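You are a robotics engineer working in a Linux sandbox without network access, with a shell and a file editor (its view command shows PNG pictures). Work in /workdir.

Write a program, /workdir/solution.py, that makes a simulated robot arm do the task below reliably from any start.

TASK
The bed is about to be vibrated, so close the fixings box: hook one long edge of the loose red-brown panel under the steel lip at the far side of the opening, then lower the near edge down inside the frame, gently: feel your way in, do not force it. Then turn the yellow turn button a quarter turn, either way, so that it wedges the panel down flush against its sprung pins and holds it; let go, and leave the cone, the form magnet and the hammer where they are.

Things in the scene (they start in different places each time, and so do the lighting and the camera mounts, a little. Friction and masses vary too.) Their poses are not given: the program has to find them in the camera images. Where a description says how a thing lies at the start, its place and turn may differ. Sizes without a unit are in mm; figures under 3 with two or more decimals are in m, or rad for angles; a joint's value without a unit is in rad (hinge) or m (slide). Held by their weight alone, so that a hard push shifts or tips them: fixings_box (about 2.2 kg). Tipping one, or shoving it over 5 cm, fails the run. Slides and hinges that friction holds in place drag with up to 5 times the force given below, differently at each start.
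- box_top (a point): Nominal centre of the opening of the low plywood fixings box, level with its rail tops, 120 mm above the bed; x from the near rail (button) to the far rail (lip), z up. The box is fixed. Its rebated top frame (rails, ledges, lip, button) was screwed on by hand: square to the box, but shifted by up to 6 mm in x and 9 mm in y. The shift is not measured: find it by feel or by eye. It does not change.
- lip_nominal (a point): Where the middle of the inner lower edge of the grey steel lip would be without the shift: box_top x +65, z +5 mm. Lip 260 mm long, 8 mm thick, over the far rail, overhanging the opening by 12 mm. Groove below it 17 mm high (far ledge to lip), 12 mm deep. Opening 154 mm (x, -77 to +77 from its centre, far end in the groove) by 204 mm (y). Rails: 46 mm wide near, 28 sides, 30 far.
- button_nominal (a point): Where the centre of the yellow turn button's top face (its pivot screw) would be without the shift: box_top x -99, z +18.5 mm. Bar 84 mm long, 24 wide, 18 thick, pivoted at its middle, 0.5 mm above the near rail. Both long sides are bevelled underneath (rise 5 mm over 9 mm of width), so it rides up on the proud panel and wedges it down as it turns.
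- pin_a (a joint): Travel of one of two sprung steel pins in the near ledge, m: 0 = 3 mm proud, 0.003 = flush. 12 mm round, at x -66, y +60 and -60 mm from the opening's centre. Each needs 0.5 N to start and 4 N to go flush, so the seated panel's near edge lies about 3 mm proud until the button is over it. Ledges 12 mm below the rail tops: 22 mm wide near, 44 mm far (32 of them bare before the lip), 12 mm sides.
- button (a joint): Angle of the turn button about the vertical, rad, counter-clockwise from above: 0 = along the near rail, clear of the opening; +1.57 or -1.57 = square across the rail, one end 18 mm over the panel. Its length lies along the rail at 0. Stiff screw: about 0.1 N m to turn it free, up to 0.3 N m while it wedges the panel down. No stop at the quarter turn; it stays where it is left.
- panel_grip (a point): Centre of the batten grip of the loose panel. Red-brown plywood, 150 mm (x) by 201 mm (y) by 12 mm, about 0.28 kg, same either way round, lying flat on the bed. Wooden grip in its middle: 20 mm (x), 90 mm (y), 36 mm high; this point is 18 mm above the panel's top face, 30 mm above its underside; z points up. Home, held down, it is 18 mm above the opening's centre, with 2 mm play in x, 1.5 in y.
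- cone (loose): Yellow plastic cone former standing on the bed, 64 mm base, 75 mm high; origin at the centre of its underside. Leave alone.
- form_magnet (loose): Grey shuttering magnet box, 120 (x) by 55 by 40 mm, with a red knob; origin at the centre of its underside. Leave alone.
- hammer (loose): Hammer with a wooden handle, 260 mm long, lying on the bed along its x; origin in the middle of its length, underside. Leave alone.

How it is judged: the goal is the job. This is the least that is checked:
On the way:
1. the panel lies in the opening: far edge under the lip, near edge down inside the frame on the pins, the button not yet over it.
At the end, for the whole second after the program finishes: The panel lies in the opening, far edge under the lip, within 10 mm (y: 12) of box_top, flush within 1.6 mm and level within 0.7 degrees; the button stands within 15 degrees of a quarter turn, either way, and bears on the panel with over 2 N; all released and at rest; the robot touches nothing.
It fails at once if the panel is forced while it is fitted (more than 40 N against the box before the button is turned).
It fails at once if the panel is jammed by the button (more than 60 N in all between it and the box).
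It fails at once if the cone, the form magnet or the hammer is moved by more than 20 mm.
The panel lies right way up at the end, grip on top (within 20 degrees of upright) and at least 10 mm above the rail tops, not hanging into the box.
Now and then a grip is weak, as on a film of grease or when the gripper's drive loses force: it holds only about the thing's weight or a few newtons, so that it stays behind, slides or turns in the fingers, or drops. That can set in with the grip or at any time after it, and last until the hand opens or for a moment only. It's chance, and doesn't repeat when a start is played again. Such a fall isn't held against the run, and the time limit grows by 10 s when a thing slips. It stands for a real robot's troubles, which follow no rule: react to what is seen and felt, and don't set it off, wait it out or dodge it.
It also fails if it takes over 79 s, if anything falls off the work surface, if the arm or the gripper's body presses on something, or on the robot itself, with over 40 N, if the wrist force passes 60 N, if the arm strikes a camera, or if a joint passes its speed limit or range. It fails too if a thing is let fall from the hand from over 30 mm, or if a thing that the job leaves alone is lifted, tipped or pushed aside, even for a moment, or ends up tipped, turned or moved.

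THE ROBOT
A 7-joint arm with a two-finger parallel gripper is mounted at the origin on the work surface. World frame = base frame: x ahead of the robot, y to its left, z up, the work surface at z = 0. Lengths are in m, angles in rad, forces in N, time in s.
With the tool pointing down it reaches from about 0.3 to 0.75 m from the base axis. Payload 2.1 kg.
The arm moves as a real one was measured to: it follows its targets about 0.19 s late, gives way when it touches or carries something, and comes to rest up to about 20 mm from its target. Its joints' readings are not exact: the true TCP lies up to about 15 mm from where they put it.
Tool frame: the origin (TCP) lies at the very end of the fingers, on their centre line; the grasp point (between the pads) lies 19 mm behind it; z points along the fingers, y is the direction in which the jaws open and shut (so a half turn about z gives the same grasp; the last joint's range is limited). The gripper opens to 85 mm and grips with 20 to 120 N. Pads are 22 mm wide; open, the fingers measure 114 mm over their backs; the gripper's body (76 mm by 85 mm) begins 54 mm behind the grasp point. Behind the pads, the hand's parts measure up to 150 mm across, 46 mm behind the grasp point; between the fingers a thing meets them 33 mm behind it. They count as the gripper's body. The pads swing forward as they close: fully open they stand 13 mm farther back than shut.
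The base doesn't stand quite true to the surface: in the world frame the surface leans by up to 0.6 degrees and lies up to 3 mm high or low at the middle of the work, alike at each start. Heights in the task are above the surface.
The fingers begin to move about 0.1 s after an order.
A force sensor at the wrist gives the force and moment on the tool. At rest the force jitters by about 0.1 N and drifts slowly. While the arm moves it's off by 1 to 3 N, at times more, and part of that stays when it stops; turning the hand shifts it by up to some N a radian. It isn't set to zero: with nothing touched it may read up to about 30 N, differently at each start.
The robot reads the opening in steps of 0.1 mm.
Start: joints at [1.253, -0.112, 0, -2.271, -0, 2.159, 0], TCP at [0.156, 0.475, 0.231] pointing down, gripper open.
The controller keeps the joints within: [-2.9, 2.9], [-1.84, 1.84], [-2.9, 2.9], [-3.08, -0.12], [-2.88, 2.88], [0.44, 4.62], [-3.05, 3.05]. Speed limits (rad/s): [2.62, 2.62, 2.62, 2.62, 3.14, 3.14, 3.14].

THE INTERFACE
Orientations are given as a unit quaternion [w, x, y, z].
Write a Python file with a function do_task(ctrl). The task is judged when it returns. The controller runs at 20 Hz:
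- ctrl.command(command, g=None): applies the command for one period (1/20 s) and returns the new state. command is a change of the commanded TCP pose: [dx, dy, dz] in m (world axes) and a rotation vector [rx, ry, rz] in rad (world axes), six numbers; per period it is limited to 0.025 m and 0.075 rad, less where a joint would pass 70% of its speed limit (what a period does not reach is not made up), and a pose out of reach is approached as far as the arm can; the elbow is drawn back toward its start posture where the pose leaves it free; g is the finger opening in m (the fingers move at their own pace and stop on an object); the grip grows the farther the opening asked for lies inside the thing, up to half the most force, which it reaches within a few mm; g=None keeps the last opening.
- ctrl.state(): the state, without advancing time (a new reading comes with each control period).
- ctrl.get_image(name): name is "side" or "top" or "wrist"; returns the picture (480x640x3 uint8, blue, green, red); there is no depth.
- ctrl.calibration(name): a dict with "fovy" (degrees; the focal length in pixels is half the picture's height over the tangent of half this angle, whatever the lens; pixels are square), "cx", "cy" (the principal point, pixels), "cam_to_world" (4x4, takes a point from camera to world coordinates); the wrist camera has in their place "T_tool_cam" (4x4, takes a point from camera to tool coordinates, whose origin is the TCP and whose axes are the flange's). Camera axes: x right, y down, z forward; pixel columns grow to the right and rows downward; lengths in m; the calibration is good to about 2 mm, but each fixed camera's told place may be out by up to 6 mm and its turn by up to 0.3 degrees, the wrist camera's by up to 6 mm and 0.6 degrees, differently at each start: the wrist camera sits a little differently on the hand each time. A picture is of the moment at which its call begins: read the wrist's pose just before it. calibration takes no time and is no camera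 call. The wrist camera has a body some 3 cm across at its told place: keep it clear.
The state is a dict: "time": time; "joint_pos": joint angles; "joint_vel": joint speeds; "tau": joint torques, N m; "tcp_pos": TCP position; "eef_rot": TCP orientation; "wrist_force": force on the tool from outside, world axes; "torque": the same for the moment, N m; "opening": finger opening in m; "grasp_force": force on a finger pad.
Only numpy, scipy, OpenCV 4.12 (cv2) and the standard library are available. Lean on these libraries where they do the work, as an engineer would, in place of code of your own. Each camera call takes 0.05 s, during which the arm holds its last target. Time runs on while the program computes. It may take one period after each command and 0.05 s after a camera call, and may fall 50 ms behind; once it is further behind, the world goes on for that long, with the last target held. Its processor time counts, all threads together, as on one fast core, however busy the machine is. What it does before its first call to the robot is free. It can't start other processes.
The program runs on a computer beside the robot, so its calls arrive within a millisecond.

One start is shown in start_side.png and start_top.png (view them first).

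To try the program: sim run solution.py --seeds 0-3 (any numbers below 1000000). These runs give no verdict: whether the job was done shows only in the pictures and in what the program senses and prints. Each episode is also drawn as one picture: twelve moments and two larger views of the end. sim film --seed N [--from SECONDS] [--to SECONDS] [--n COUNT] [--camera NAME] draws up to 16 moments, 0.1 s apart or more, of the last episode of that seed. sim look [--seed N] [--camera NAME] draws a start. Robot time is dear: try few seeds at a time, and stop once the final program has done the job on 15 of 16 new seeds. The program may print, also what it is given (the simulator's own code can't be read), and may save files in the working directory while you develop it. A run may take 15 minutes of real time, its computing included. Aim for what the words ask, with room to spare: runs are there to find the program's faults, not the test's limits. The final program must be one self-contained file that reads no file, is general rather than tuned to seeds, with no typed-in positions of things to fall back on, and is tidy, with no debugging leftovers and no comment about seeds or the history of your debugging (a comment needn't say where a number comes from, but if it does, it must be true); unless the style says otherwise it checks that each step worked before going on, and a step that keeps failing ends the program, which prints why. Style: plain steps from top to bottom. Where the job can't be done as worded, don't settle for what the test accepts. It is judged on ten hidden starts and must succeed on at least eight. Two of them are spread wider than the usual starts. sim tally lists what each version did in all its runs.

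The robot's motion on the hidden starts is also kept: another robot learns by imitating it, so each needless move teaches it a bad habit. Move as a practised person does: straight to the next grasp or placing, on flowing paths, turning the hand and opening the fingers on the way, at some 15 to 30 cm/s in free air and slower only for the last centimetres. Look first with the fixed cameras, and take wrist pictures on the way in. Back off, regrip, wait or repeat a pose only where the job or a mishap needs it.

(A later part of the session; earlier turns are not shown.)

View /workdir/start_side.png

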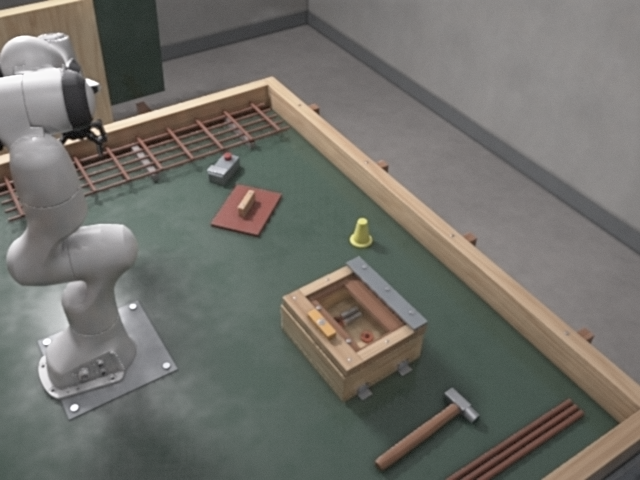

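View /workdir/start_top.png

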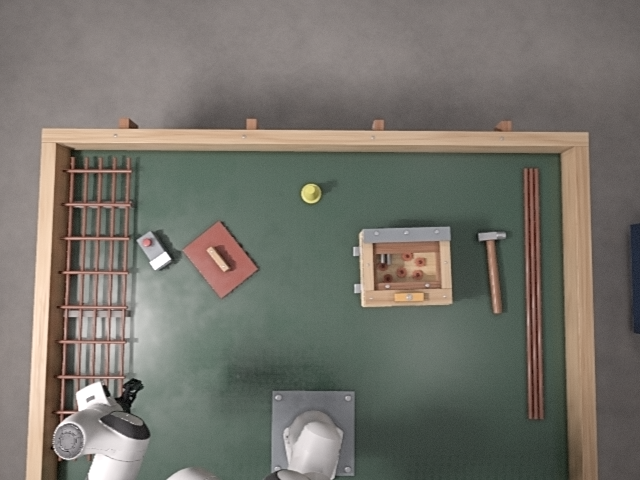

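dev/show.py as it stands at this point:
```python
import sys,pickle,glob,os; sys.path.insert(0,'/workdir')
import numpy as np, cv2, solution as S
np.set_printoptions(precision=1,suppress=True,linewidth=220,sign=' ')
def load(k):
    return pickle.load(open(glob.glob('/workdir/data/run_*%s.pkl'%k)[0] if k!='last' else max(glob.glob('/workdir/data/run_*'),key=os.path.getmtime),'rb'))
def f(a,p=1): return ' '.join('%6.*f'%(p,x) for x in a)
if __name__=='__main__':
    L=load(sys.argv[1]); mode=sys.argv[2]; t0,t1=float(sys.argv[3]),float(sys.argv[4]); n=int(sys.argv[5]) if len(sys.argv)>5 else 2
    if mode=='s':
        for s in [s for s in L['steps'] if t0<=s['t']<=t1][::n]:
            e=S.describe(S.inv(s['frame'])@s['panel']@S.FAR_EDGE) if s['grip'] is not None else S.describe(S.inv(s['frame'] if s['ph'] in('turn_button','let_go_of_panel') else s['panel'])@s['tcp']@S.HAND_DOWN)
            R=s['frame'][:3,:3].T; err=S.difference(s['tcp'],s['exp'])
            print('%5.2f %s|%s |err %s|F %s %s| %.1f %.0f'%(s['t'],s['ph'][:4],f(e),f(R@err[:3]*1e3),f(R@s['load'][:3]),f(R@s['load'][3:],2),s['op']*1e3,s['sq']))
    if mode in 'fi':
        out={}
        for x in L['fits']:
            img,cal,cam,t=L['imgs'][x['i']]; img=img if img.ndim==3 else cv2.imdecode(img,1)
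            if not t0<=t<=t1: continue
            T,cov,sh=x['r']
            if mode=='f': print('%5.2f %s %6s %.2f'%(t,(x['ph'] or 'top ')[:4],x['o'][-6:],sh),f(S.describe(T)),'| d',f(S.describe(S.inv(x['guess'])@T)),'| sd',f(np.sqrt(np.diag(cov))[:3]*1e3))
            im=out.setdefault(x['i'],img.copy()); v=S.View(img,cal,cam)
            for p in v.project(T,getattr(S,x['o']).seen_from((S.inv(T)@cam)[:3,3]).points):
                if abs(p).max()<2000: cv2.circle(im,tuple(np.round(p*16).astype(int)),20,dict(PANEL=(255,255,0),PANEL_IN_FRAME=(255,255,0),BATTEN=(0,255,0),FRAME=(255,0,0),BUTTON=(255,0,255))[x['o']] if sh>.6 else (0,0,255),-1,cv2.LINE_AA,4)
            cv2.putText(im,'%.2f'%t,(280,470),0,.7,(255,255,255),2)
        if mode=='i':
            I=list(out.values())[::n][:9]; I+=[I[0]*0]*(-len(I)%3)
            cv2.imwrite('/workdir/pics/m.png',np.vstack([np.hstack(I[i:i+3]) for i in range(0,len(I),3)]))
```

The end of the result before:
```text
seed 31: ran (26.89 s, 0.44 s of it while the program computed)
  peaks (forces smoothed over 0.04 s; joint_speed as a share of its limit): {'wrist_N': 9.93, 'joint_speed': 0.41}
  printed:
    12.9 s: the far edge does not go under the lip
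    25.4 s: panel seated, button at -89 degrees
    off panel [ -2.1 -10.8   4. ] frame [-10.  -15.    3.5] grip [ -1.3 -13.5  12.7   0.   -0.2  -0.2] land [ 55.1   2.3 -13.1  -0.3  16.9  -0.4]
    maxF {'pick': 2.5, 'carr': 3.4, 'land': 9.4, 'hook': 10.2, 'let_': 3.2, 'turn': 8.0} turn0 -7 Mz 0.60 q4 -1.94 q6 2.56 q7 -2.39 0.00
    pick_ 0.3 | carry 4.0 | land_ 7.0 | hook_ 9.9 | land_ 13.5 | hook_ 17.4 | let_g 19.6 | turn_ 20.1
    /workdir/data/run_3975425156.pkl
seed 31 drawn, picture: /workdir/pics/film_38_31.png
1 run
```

```bash
cd /workdir && python3 dev/show.py 3975425156 s 6.8 10.1
```

```bash
cd /workdir && sim run solution.py --seeds 300-303
```

```text
 6.89 carr|  51.7   21.0   47.7    2.6    7.8   -0.3 |err   -5.9   -2.6    0.9|F    0.7   -1.3   -1.1  -0.21  -0.21   0.04| 18.8 61
 7.04 carr|  45.2    1.4   41.5    0.8    9.6    0.1 |err   -4.3   -2.1   -0.6|F    0.4   -0.9   -1.4  -0.20  -0.22   0.05| 18.8 61
 7.19 land|  43.1   -3.6   34.9    0.3   11.8    0.3 |err   -5.4   -1.5    2.0|F    0.5   -0.5   -0.9  -0.15  -0.27   0.05| 18.8 61
 7.34 land|  47.3   -1.8   24.9    0.0   13.9    0.2 |err   -1.5   -0.7    2.0|F    1.0   -0.3   -0.6  -0.10  -0.43   0.04| 18.8 61
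 7.49 land|  50.0    0.6   12.8    0.2   15.4    0.2 |err    2.2    1.4   -1.1|F    1.2    0.7   -1.1  -0.03  -0.55   0.03| 18.8 61
 7.59 land|  49.7   -0.1    7.2    0.1   16.1    0.2 |err    2.2    1.1   -3.0|F    0.3   -0.9   -0.3  -0.04  -0.01   0.01| 18.8 61
 7.74 land|  49.2   -1.7    3.1   -0.0   16.7    0.4 |err    1.1   -0.8   -3.3|F   -0.1   -1.3    0.1  -0.08   0.02   0.01| 18.8 61
 7.89 land|  49.7   -0.2    0.4    0.0   16.8    0.5 |err    1.1   -0.7    0.7|F    0.0   -1.3    0.4  -0.08   0.01   0.03| 18.8 61
 7.99 land|  49.3    1.4   -2.5    0.1   17.1    0.6 |err    0.6    0.9    2.4|F   -0.0   -1.0    1.0  -0.06   0.00   0.01| 18.8 61
 8.14 land|  48.7    2.6   -6.0    0.1   17.4    0.8 |err   -1.2    2.1    3.9|F   -0.6   -1.2    5.4   0.60   0.17   0.07| 18.8 62
 8.29 land|  49.1    3.8   -6.5    0.2   17.2    1.1 |err   -1.8    1.9    8.8|F   -1.7   -1.2    6.7   0.69   0.50   0.19| 18.8 62
 8.39 land|  49.3    3.5   -7.1    0.2   17.1    1.2 |err   -2.2    3.1    8.9|F   -2.0   -0.9    7.3   0.90   0.56   0.20| 18.8 62
 8.54 land|  51.1   -0.1   -8.8    0.1   16.8    0.8 |err   -1.3    4.2    7.7|F   -0.6   -0.4    2.4   0.39   0.06   0.00| 18.8 61
 8.69 land|  50.2   -1.1  -14.4    0.1   17.4    0.5 |err   -1.2    3.8    2.4|F   -1.2    0.5    2.7   0.45   0.26  -0.04| 18.8 61
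 8.79 land|  51.8   -1.4  -13.8    0.1   17.3    0.4 |err   -0.6    4.3    0.8|F   -1.0    1.6    1.4   0.81   0.24  -0.11| 18.8 61
 8.89 land|  52.2   -1.5  -13.8    0.1   17.3    0.4 |err    0.5    4.3    1.4|F   -1.0    2.2    0.7   0.95   0.20  -0.12| 18.8 61
 8.99 land|  52.4   -1.5  -13.9    0.1   17.4    0.3 |err    0.6    3.2   -1.3|F   -1.1    2.2    0.4   0.96   0.21  -0.13| 18.8 61
 9.09 land|  53.6   -1.5  -13.2    0.1   17.3    0.1 |err    1.1    1.6   -4.8|F   -1.2    2.0   -0.2   0.98   0.18  -0.13| 18.8 61
 9.19 land|  55.7   -1.6  -11.0    0.1   17.0    0.0 |err    2.8    0.4   -6.3|F   -0.6    2.2   -0.6   0.97   0.10  -0.11| 18.8 61
 9.29 land|  57.1   -1.8   -8.1    0.1   16.8   -0.1 |err    4.5   -0.5   -5.7|F   -0.2    2.1   -0.4   0.99   0.06  -0.08| 18.8 61
 9.39 land|  58.1   -1.9   -5.3    0.1   16.5   -0.2 |err    5.4   -1.1   -4.1|F   -0.3    1.9   -0.2   0.99   0.02  -0.04| 18.8 61
 9.49 land|  57.8   -2.7   -3.6    0.1   16.5   -0.3 |err    5.7   -1.6   -2.7|F   -0.0    0.4   -0.1   0.38  -0.05  -0.04| 18.8 61
 9.59 land|  56.5   -7.1   -2.3   -0.3   16.5   -0.8 |err    4.8   -4.3   -1.6|F   -0.1   -0.9    0.3   0.02   0.00   0.02| 18.8 61
 9.69 land|  55.3   -8.8   -1.3   -0.5   16.5   -0.8 |err    3.5   -7.4   -0.7|F   -0.4   -1.3    0.2  -0.06   0.02   0.03| 18.8 61
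 9.79 land|  54.5   -7.4   -0.9   -0.4   16.6   -0.6 |err    2.4   -7.5   -0.2|F   -0.4   -1.5    0.1  -0.05   0.03   0.03| 18.8 61
 9.89 land|  54.8   -5.0   -0.8   -0.2   16.7   -0.4 |err    2.3   -5.6    0.1|F   -0.0   -1.2    0.1  -0.01   0.01   0.02| 18.8 61
10.04 hook|  54.8   -4.2   -0.6   -0.1   16.8   -0.5 |err    2.7   -3.2    0.1|F   -0.1   -1.1    0.2  -0.01  -0.00   0.01| 18.8 61
```

```text
seed 300: ran (16.82 s, 0.27 s of it while the program computed)
  peaks (forces smoothed over 0.04 s; joint_speed as a share of its limit): {'wrist_N': 11.91, 'joint_speed': 0.35}
  printed:
    15.5 s: panel seated, button at -90 degrees
seed 301: ran (16.32 s, 0.27 s of it while the program computed)
  peaks (forces smoothed over 0.04 s; joint_speed as a share of its limit): {'wrist_N': 9.89, 'joint_speed': 0.33}
  printed:
    15.0 s: panel seated, button at -90 degrees
seed 302: ran (17.57 s, 0.27 s of it while the program computed)
  peaks (forces smoothed over 0.04 s; joint_speed as a share of its limit): {'wrist_N': 9.93, 'joint_speed': 0.34}
  printed:
    16.2 s: panel seated, button at -91 degrees
seed 303: ran (17.31 s, 0.26 s of it while the program computed)
  peaks (forces smoothed over 0.04 s; joint_speed as a share of its limit): {'wrist_N': 9.0, 'joint_speed': 0.34}
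  printed:
    16.0 s: panel seated, button at -89 degrees
seed 300 drawn, picture: /workdir/pics/film_42_300.png
seed 301 drawn, picture: /workdir/pics/film_42_301.png
seed 302 drawn, picture: /workdir/pics/film_42_302.png
seed 303 drawn, picture: /workdir/pics/film_42_303.png
4 run
```

```bash
cd /workdir && cat > dev/ends.py <<'E'
import sys,glob,cv2,numpy as np,os
ims=[]
for s in sys.argv[1:]:
    f=max(glob.glob(f'/workdir/pics/film_*_{s}.png'),key=os.path.getmtime)
    im=cv2.imread(f)[-450:]; im=cv2.resize(im,None,fx=.8,fy=.8,interpolation=cv2.INTER_AREA)
    cv2.putText(im,s,(10,60),0,1,(0,255,255),2); ims.append(im)
if len(ims)%2: ims.append(ims[0]*0)
cv2.imwrite('/workdir/pics/m.png',np.vstack([np.hstack(ims[i:i+2]) for i in range(0,len(ims),2)]))
E
python3 dev/ends.py 300 301 302 303
```

View /workdir/pics/m.png

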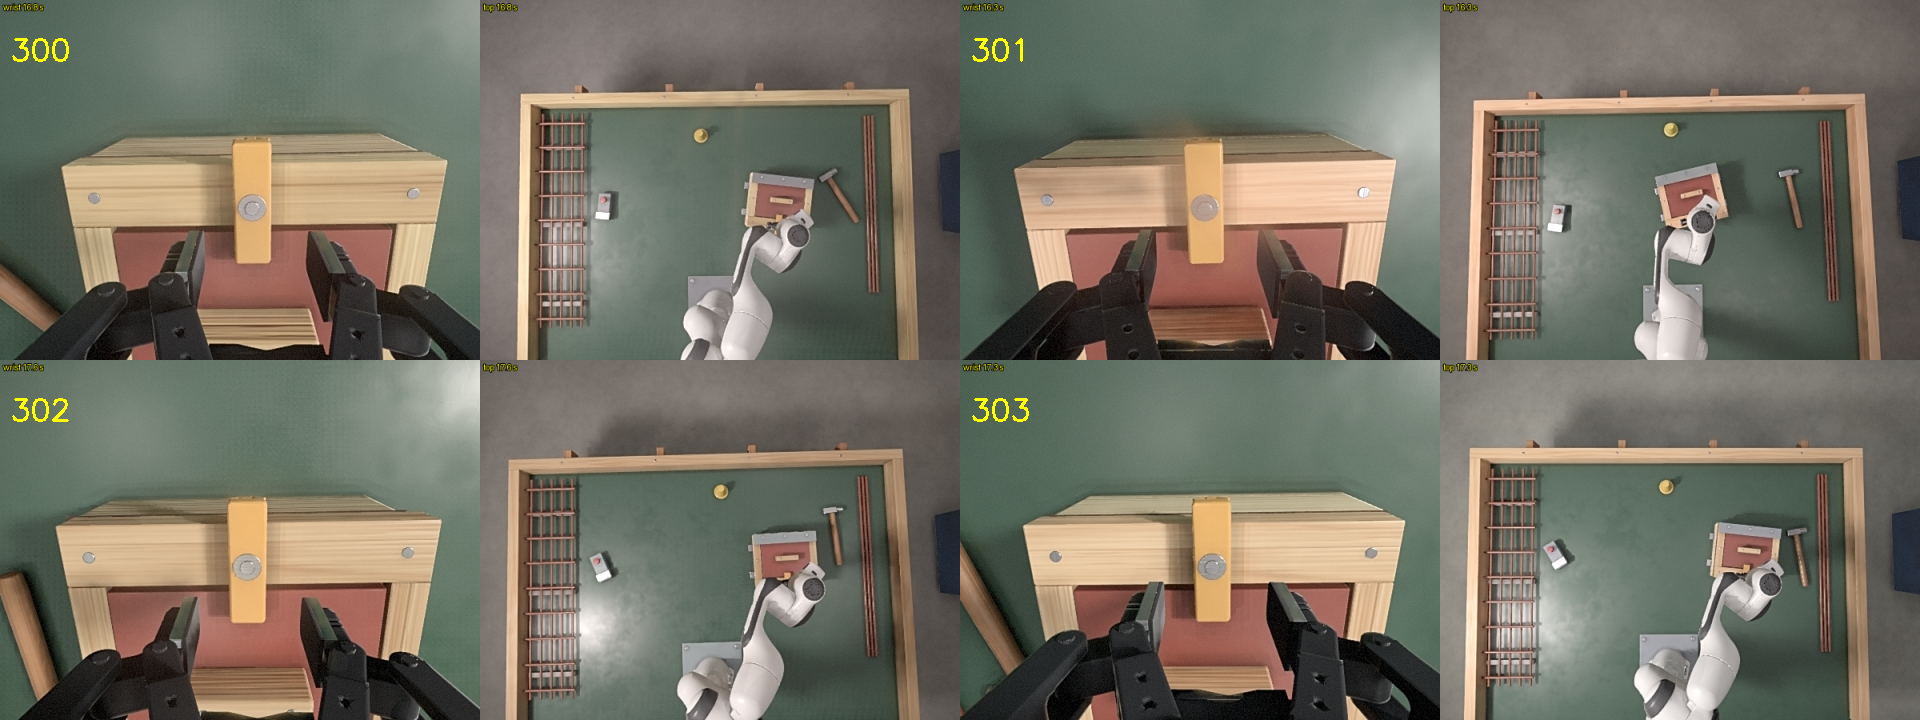

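```bash
cd /workdir && sim run solution.py --seeds 217,234,237,258 && python3 dev/ends.py 217 234 237 258
```

View /workdir/pics/m.png

```text
seed 217: ran (17.3 s, 0.25 s of it while the program computed)
  peaks (forces smoothed over 0.04 s; joint_speed as a share of its limit): {'wrist_N': 9.7, 'joint_speed': 0.36}
  printed:
    15.9 s: panel seated, button at -89 degrees
seed 234: ran (18.21 s, 0.26 s of it while the program computed)
  peaks (forces smoothed over 0.04 s; joint_speed as a share of its limit): {'wrist_N': 12.86, 'joint_speed': 0.43}
  printed:
    16.9 s: panel seated, button at -90 degrees
seed 237: ran (18.4 s, 0.25 s of it while the program computed)
  peaks (forces smoothed over 0.04 s; joint_speed as a share of its limit): {'wrist_N': 12.51, 'joint_speed': 0.37}
  printed:
    17.1 s: panel seated, button at -90 degrees
seed 258: ran (17.6 s, 0.25 s of it while the program computed)
  peaks (forces smoothed over 0.04 s; joint_speed as a share of its limit): {'wrist_N': 11.65, 'joint_speed': 0.41}
  printed:
    16.2 s: panel seated, button at -90 degrees
seed 217 drawn, picture: /workdir/pics/film_46_217.png
seed 234 drawn, picture: /workdir/pics/film_46_234.png
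seed 237 drawn, picture: /workdir/pics/film_46_237.png
seed 258 drawn, picture: /workdir/pics/film_46_258.png
4 run
```

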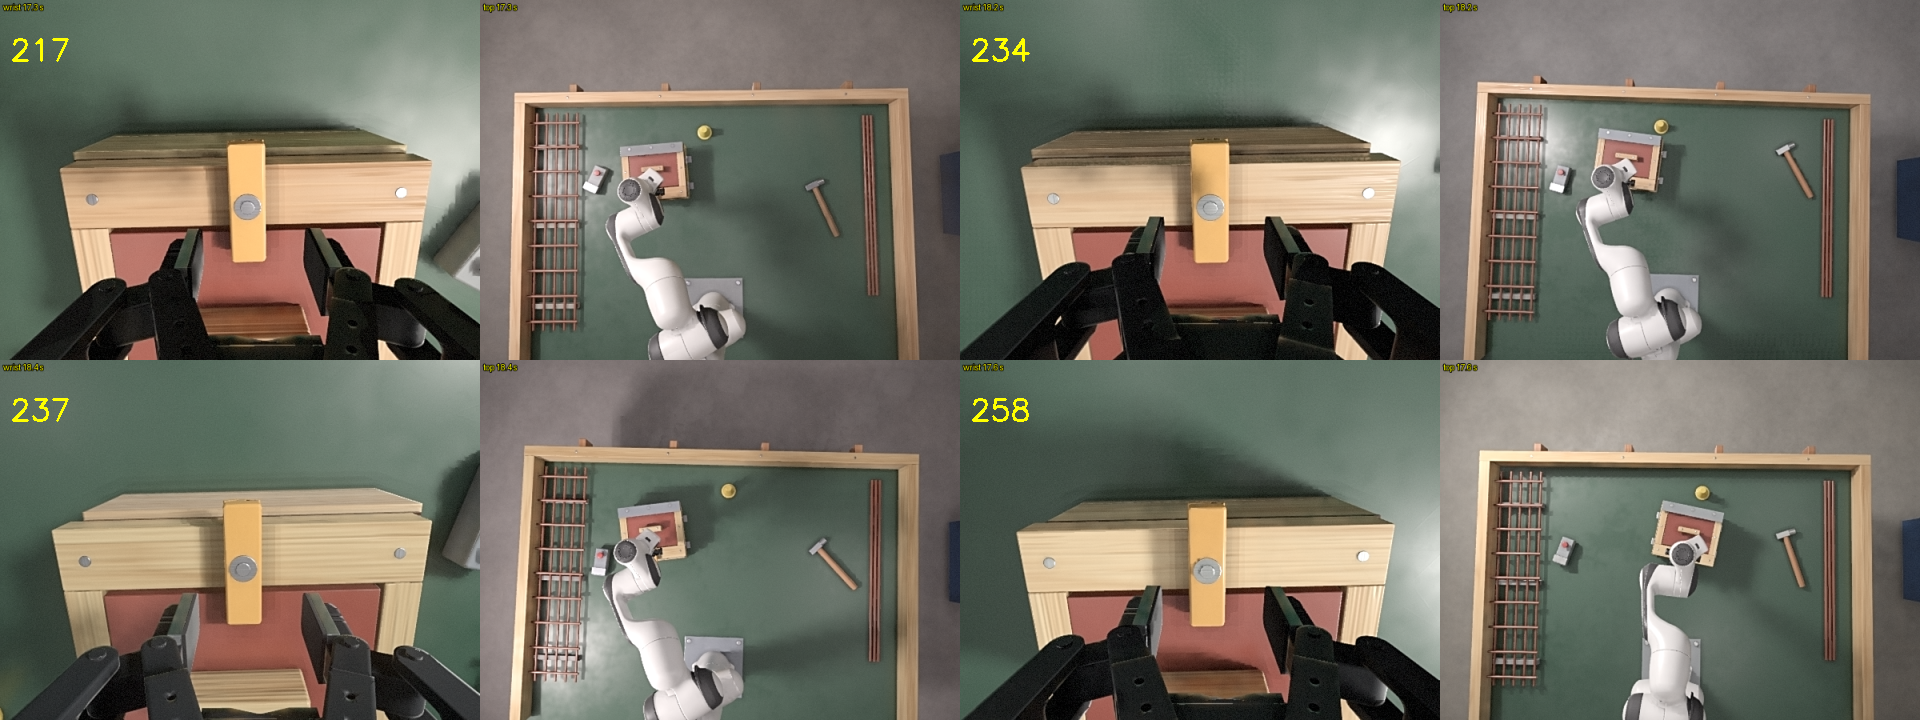

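```bash
cd /workdir && sim run solution.py --seeds 304-307 && python3 dev/ends.py 304 305 306 307
```

View /workdir/pics/m.png

```text
seed 304: ran (21.26 s, 0.26 s of it while the program computed)
  peaks (forces smoothed over 0.04 s; joint_speed as a share of its limit): {'wrist_N': 9.61, 'joint_speed': 0.34}
  printed:
    19.9 s: panel seated, button at -89 degrees
seed 305: ran (17.31 s, 0.26 s of it while the program computed)
  peaks (forces smoothed over 0.04 s; joint_speed as a share of its limit): {'wrist_N': 8.57, 'joint_speed': 0.36}
  printed:
    16.0 s: panel seated, button at -89 degrees
seed 306: ran (17.47 s, 0.28 s of it while the program computed)
  peaks (forces smoothed over 0.04 s; joint_speed as a share of its limit): {'wrist_N': 8.34, 'joint_speed': 0.46}
  printed:
    16.1 s: panel seated, button at -90 degrees
seed 307: ran (19.26 s, 0.26 s of it while the program computed)
  peaks (forces smoothed over 0.04 s; joint_speed as a share of its limit): {'wrist_N': 10.69, 'joint_speed': 0.33}
  printed:
    17.9 s: panel seated, button at -89 degrees
seed 304 drawn, picture: /workdir/pics/film_50_304.png
seed 305 drawn, picture: /workdir/pics/film_50_305.png
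seed 306 drawn, picture: /workdir/pics/film_50_306.png
seed 307 drawn, picture: /workdir/pics/film_50_307.png
4 run
```

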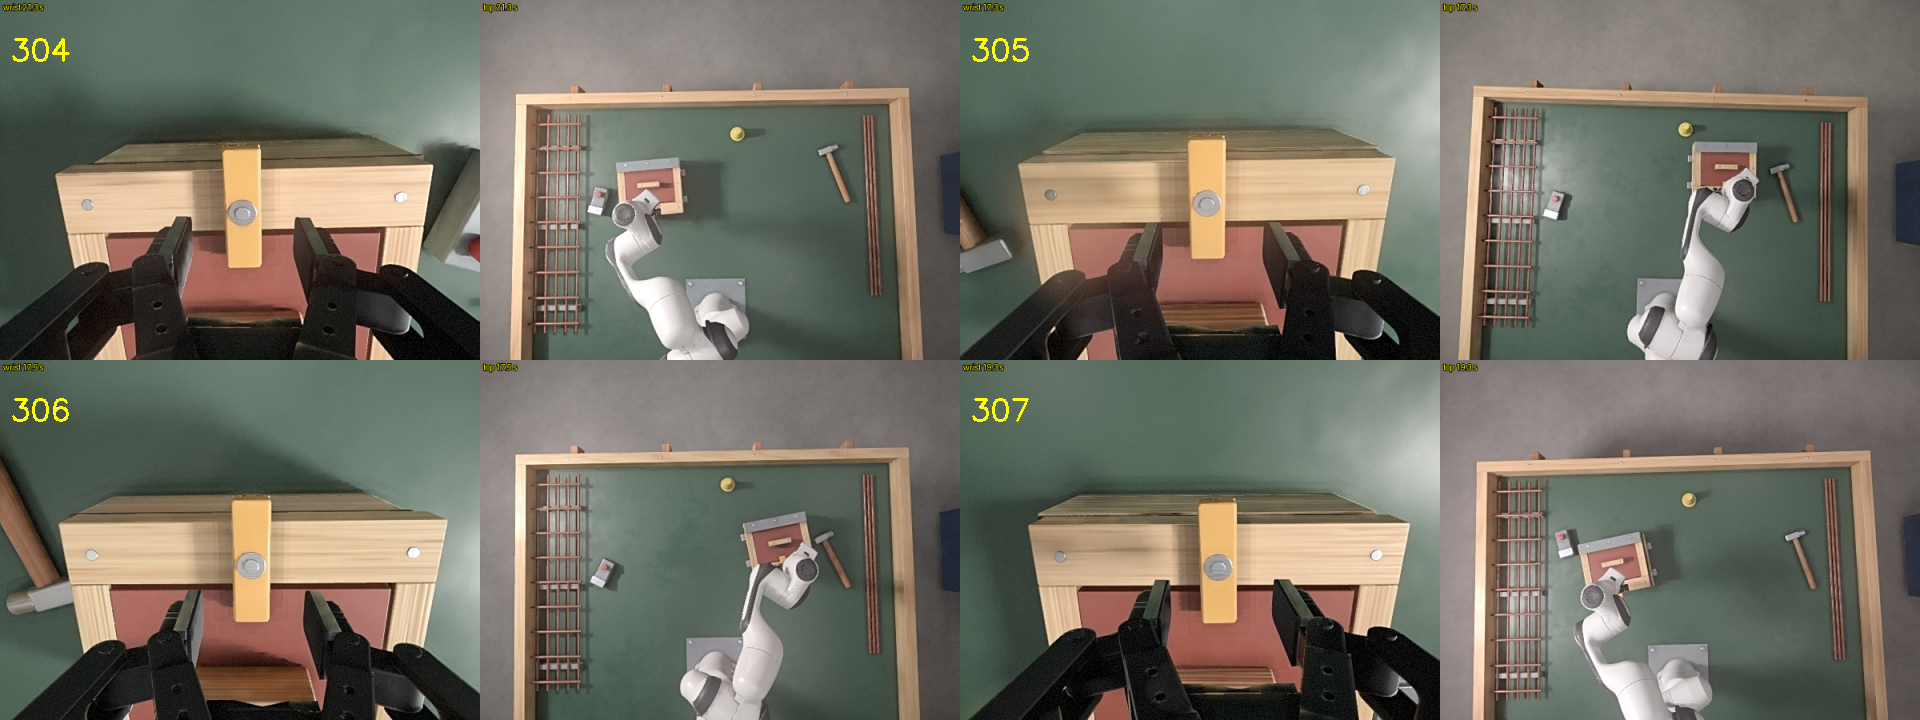

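View /workdir/pics/film_50_304.png

```bash
cd /workdir && sim run solution.py --seeds 308-311 && python3 dev/ends.py 308 309 310 311; sim tally | tail -3
```

View /workdir/pics/m.png

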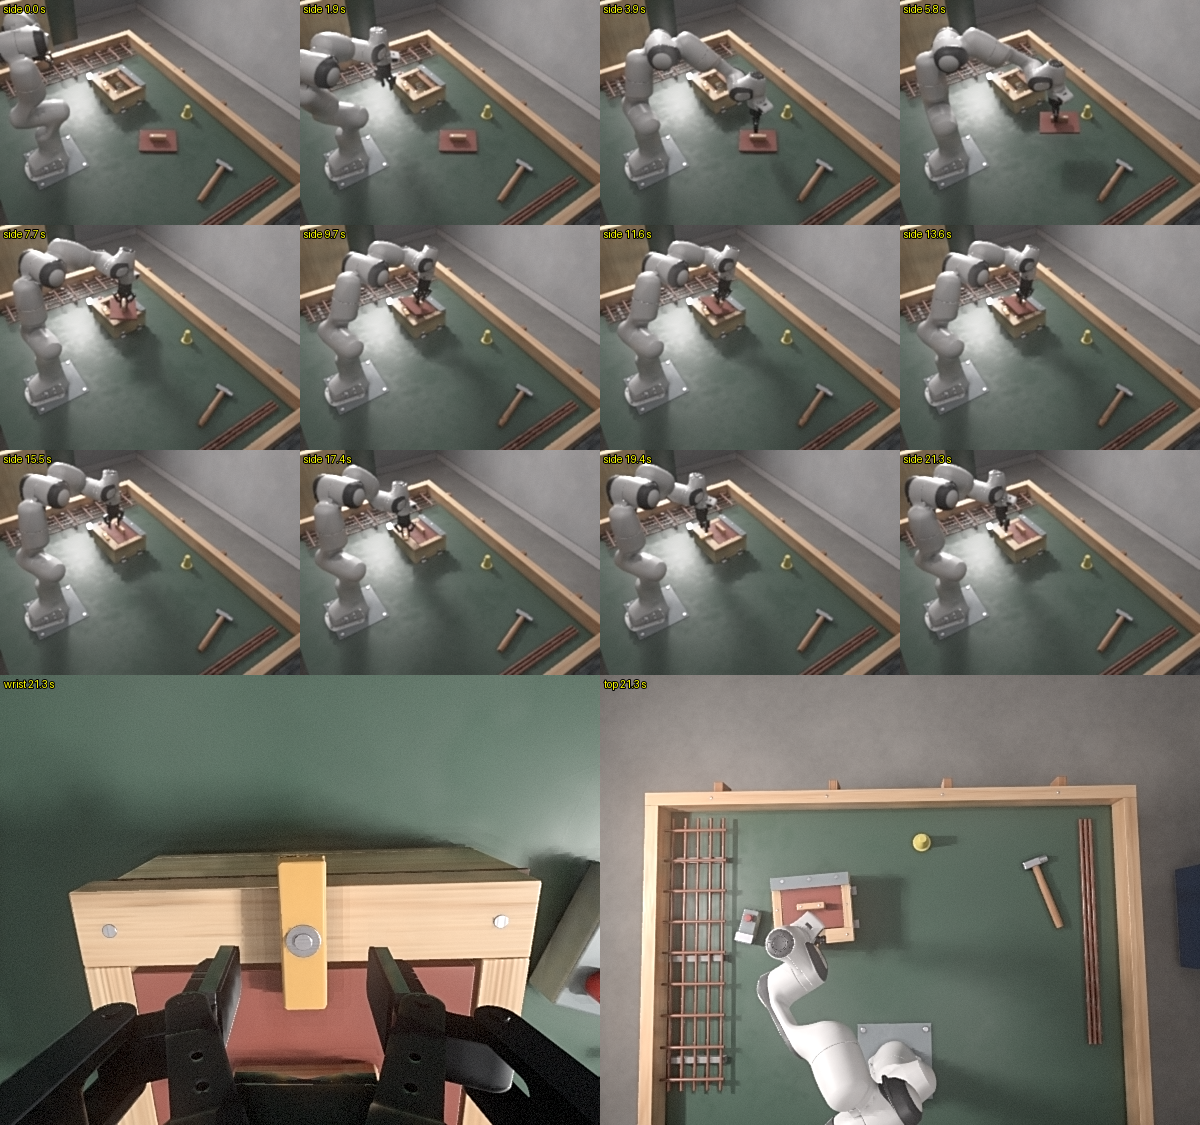

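```text
seed 308: ran (18.0 s, 0.25 s of it while the program computed)
  peaks (forces smoothed over 0.04 s; joint_speed as a share of its limit): {'wrist_N': 9.52, 'joint_speed': 0.37}
  printed:
    16.6 s: panel seated, button at -89 degrees
seed 309: ran (18.68 s, 0.23 s of it while the program computed)
  peaks (forces smoothed over 0.04 s; joint_speed as a share of its limit): {'wrist_N': 13.43, 'joint_speed': 0.33}
  printed:
    17.3 s: panel seated, button at -89 degrees
seed 310: ran (18.7 s, 0.25 s of it while the program computed)
  peaks (forces smoothed over 0.04 s; joint_speed as a share of its limit): {'wrist_N': 12.73, 'joint_speed': 0.34}
  printed:
    17.4 s: panel seated, button at -90 degrees
seed 311: ran (21.85 s, 0.3 s of it while the program computed)
  peaks (forces smoothed over 0.04 s; joint_speed as a share of its limit): {'wrist_N': 10.89, 'joint_speed': 0.33}
  printed:
    5.6 s: the panel has slipped from the grip
    20.5 s: panel seated, button at -89 degrees
seed 308 drawn, picture: /workdir/pics/film_54_308.png
seed 309 drawn, picture: /workdir/pics/film_54_309.png
seed 310 drawn, picture: /workdir/pics/film_54_310.png
seed 311 drawn, picture: /workdir/pics/film_54_311.png
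4 run
version 16, dev/f_two.py: 1 runs, on seeds 30; peak wrist force 12 N, highest fall 2 mm, largest shift of a thing to be left alone 0 mm
version 17, dev/f_two.py: 2 runs, on seeds 31; peak wrist force 10 N, highest fall 0 mm, largest shift of a thing to be left alone 0 mm
version 18, solution.py as it stands: 16 runs, on seeds 217,234,237,258,300-311; peak wrist force 13 N, highest fall 2 mm, largest shift of a thing to be left alone 0 mm
```

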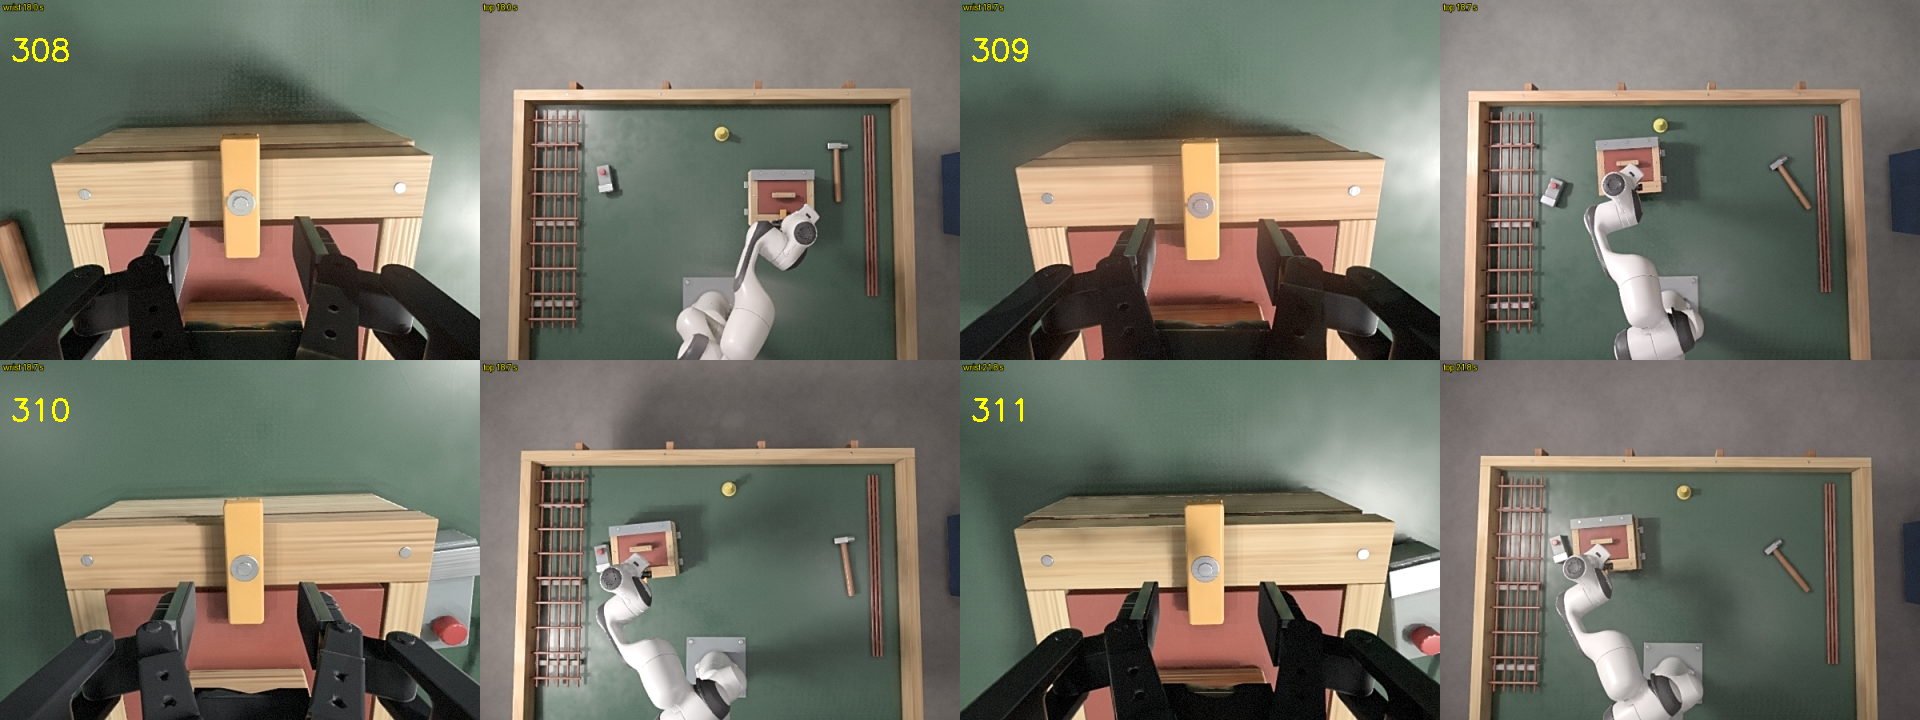

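```bash
cd /workdir && sim film --seed 311 --from 4.4 --to 9 --n 12 --camera wrist; sim film --seed 304 --from 8.8 --to 14.3 --n 12 --camera wrist; grep -n -i -E "seed|debug|open\(|pickle" solution.py; wc -l solution.py
```

```text
picture: /workdir/pics/part_1_311.png
picture: /workdir/pics/part_2_304.png
169:SAMPLES = qmc.MultivariateNormalQMC(np.zeros(6), seed=0).random(512)
800 solution.py
```

View /workdir/pics/part_1_311.png

View /workdir/pics/part_2_304.png

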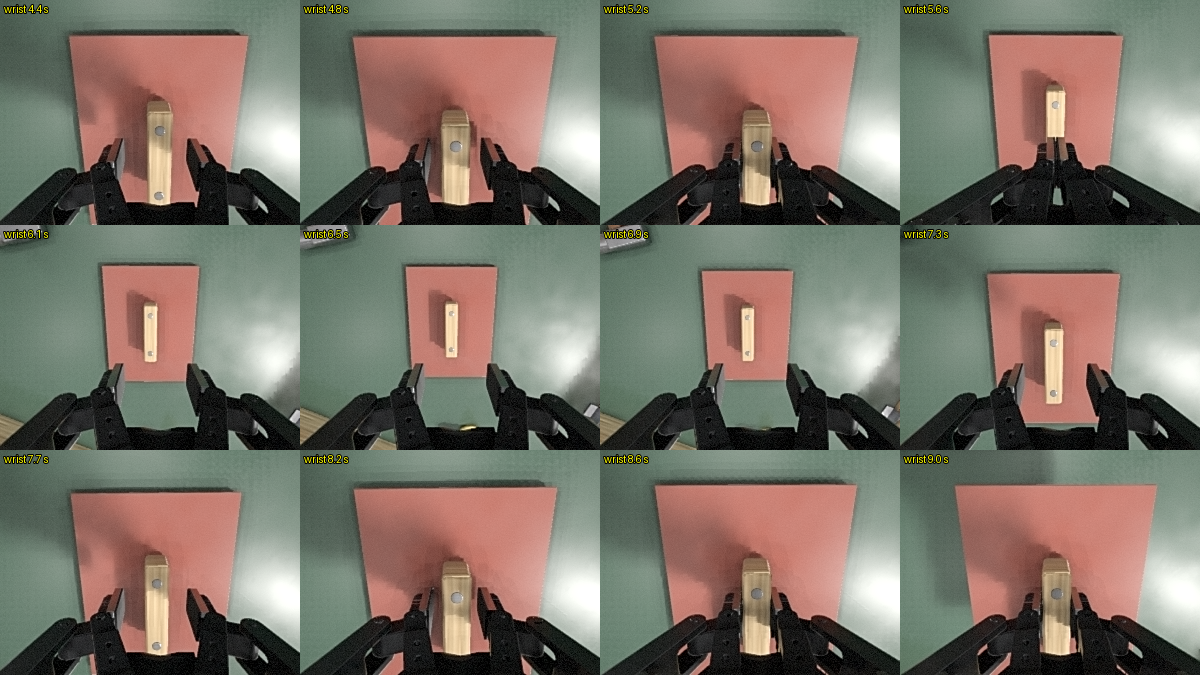

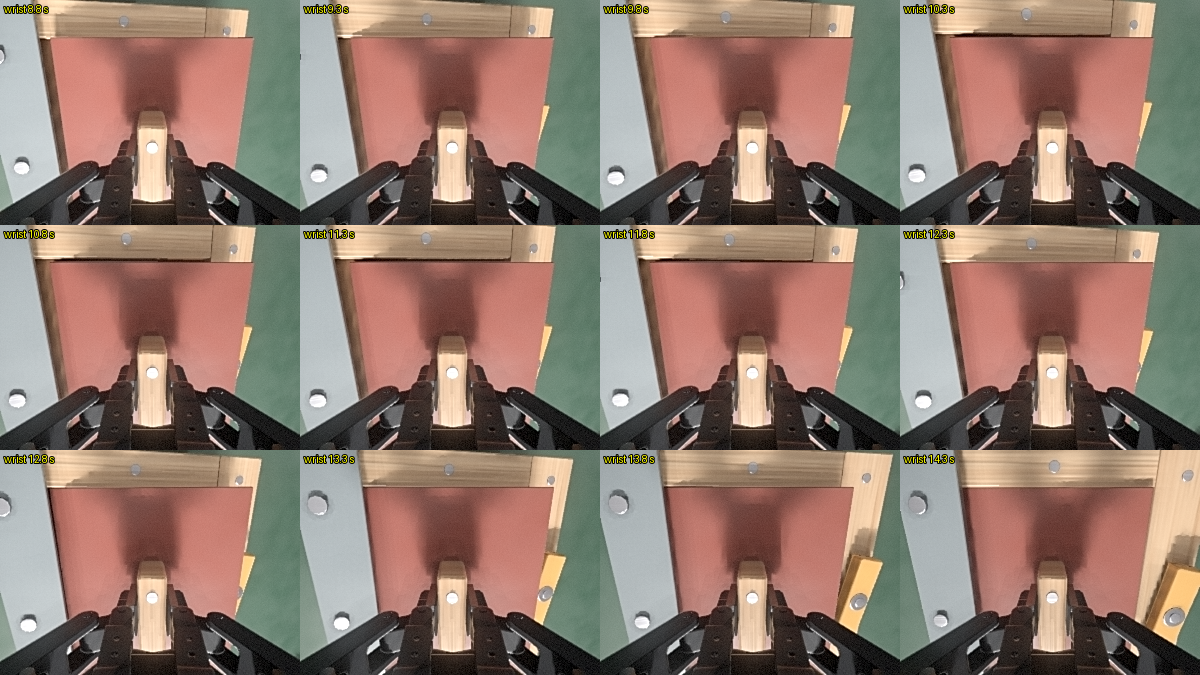

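```bash
cd /workdir && cat dev/f_soft.py; ls -lt pics | grep _26; sim film --seed 26 --n 16 --from 6 --to 16 --camera side; python3 - <<'E'
import glob,os,time
f=max(glob.glob('pics/film_*_26.png'),key=os.path.getmtime); t=os.path.getmtime(f)
for p in sorted(glob.glob('data/run_*.pkl'),key=os.path.getmtime):
    if abs(os.path.getmtime(p)-t)<400: print(p,round(os.path.getmtime(p)-t))
E
```

```text
import sys; sys.path.insert(0,'/workdir/dev')
import fault
do_task=fault.make('carry_to_box',1.0,.0204,.15)
-rw-r--r-- 1 agent agent 1501289 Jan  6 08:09 part_0_26.png
-rw-r--r-- 1 agent agent 1847599 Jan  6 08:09 film_22_26.png
picture: /workdir/pics/part_3_26.png
data/run_2598258580.pkl -387
data/run_2643157184.pkl -342
data/run_2672554484.pkl -312
data/run_2696042831.pkl -289
data/run_2811775361.pkl -173
data/run_2846096909.pkl -139
data/run_2876848433.pkl -108
data/run_2909414400.pkl -76
data/run_2983193430.pkl -2
data/run_3253007706.pkl 268
data/run_3254150786.pkl 269
data/run_3288552563.pkl 304
data/run_3295351397.pkl 310
data/run_3297164790.pkl 312
data/run_3310759871.pkl 326
```

```bash
cd /workdir && cat dev/fault.py; python3 dev/show.py 2983193430 s 4 12 | awk 'NR%2==1'
```

View /workdir/pics/part_3_26.png

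```text
import sys; sys.path.insert(0,'/workdir/dev')
import run, numpy as np
from run import S,G
class Hook:
    """Once, `delay` s into phase `ph`, hold the fingers at `width` (until the program opens them, or for `dur`)."""
    def __init__(s,c,ph,delay,width,dur=99,fake=True): s.c=c; s.p=(ph,delay,width,dur,fake); s.t0=None; s.done=False; s.on=False
    def __getattr__(s,n): return getattr(s.c,n)
    def state(s):
        st=dict(s.c.state())
        if s.on and s.p[4] and st['opening']<.03: st['grasp_force']=60.
        return st
    def command(s,d,g=None):
        ph,delay,w,dur,_=s.p; t=s.c.state()['time']
        if s.t0 is None and G.get('ph')==ph and g==0: s.t0=t
        s.on=s.t0 is not None and not s.done and t>=s.t0+delay
        if s.on and (g>0 or t>s.t0+delay+dur): s.done=True; s.on=False
        return s.c.command(d,w if s.on else g)
def make(*a,**k): return lambda ctrl: run.do_task(ctrl,lambda c:Hook(c,*a,**k))
Traceback (most recent call last):
  File "/workdir/dev/show.py", line 8, in <module>
    L=load(sys.argv[1]); mode=sys.argv[2]; t0,t1=float(sys.argv[3]),float(sys.argv[4]); n=int(sys.argv[5]) if len(sys.argv)>5 else 2
  File "/workdir/dev/show.py", line 5, in load
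    return pickle.load(open(glob.glob('/workdir/data/run_*%s.pkl'%k)[0] if k!='last' else max(glob.glob('/workdir/data/run_*'),key=os.path.getmtime),'rb'))
           ~~~~~~~~~~~^^^^^^^^^^^^^^^^^^^^^^^^^^^^^^^^^^^^^^^^^^^^^^^^^^^^^^^^^^^^^^^^^^^^^^^^^^^^^^^^^^^^^^^^^^^^^^^^^^^^^^^^^^^^^^^^^^^^^^^^^^^^^^^^^^^^^
_pickle.UnpicklingError: pickle data was truncated
```

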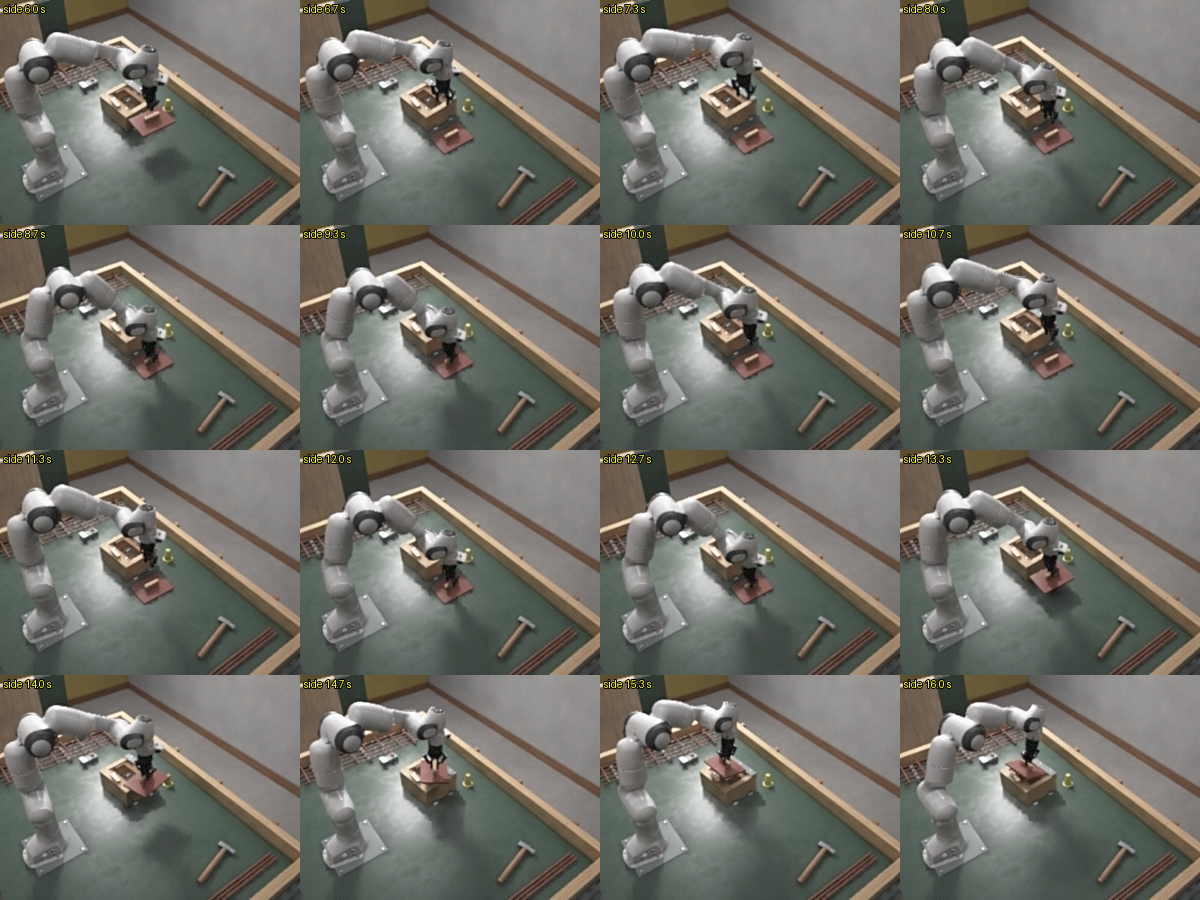

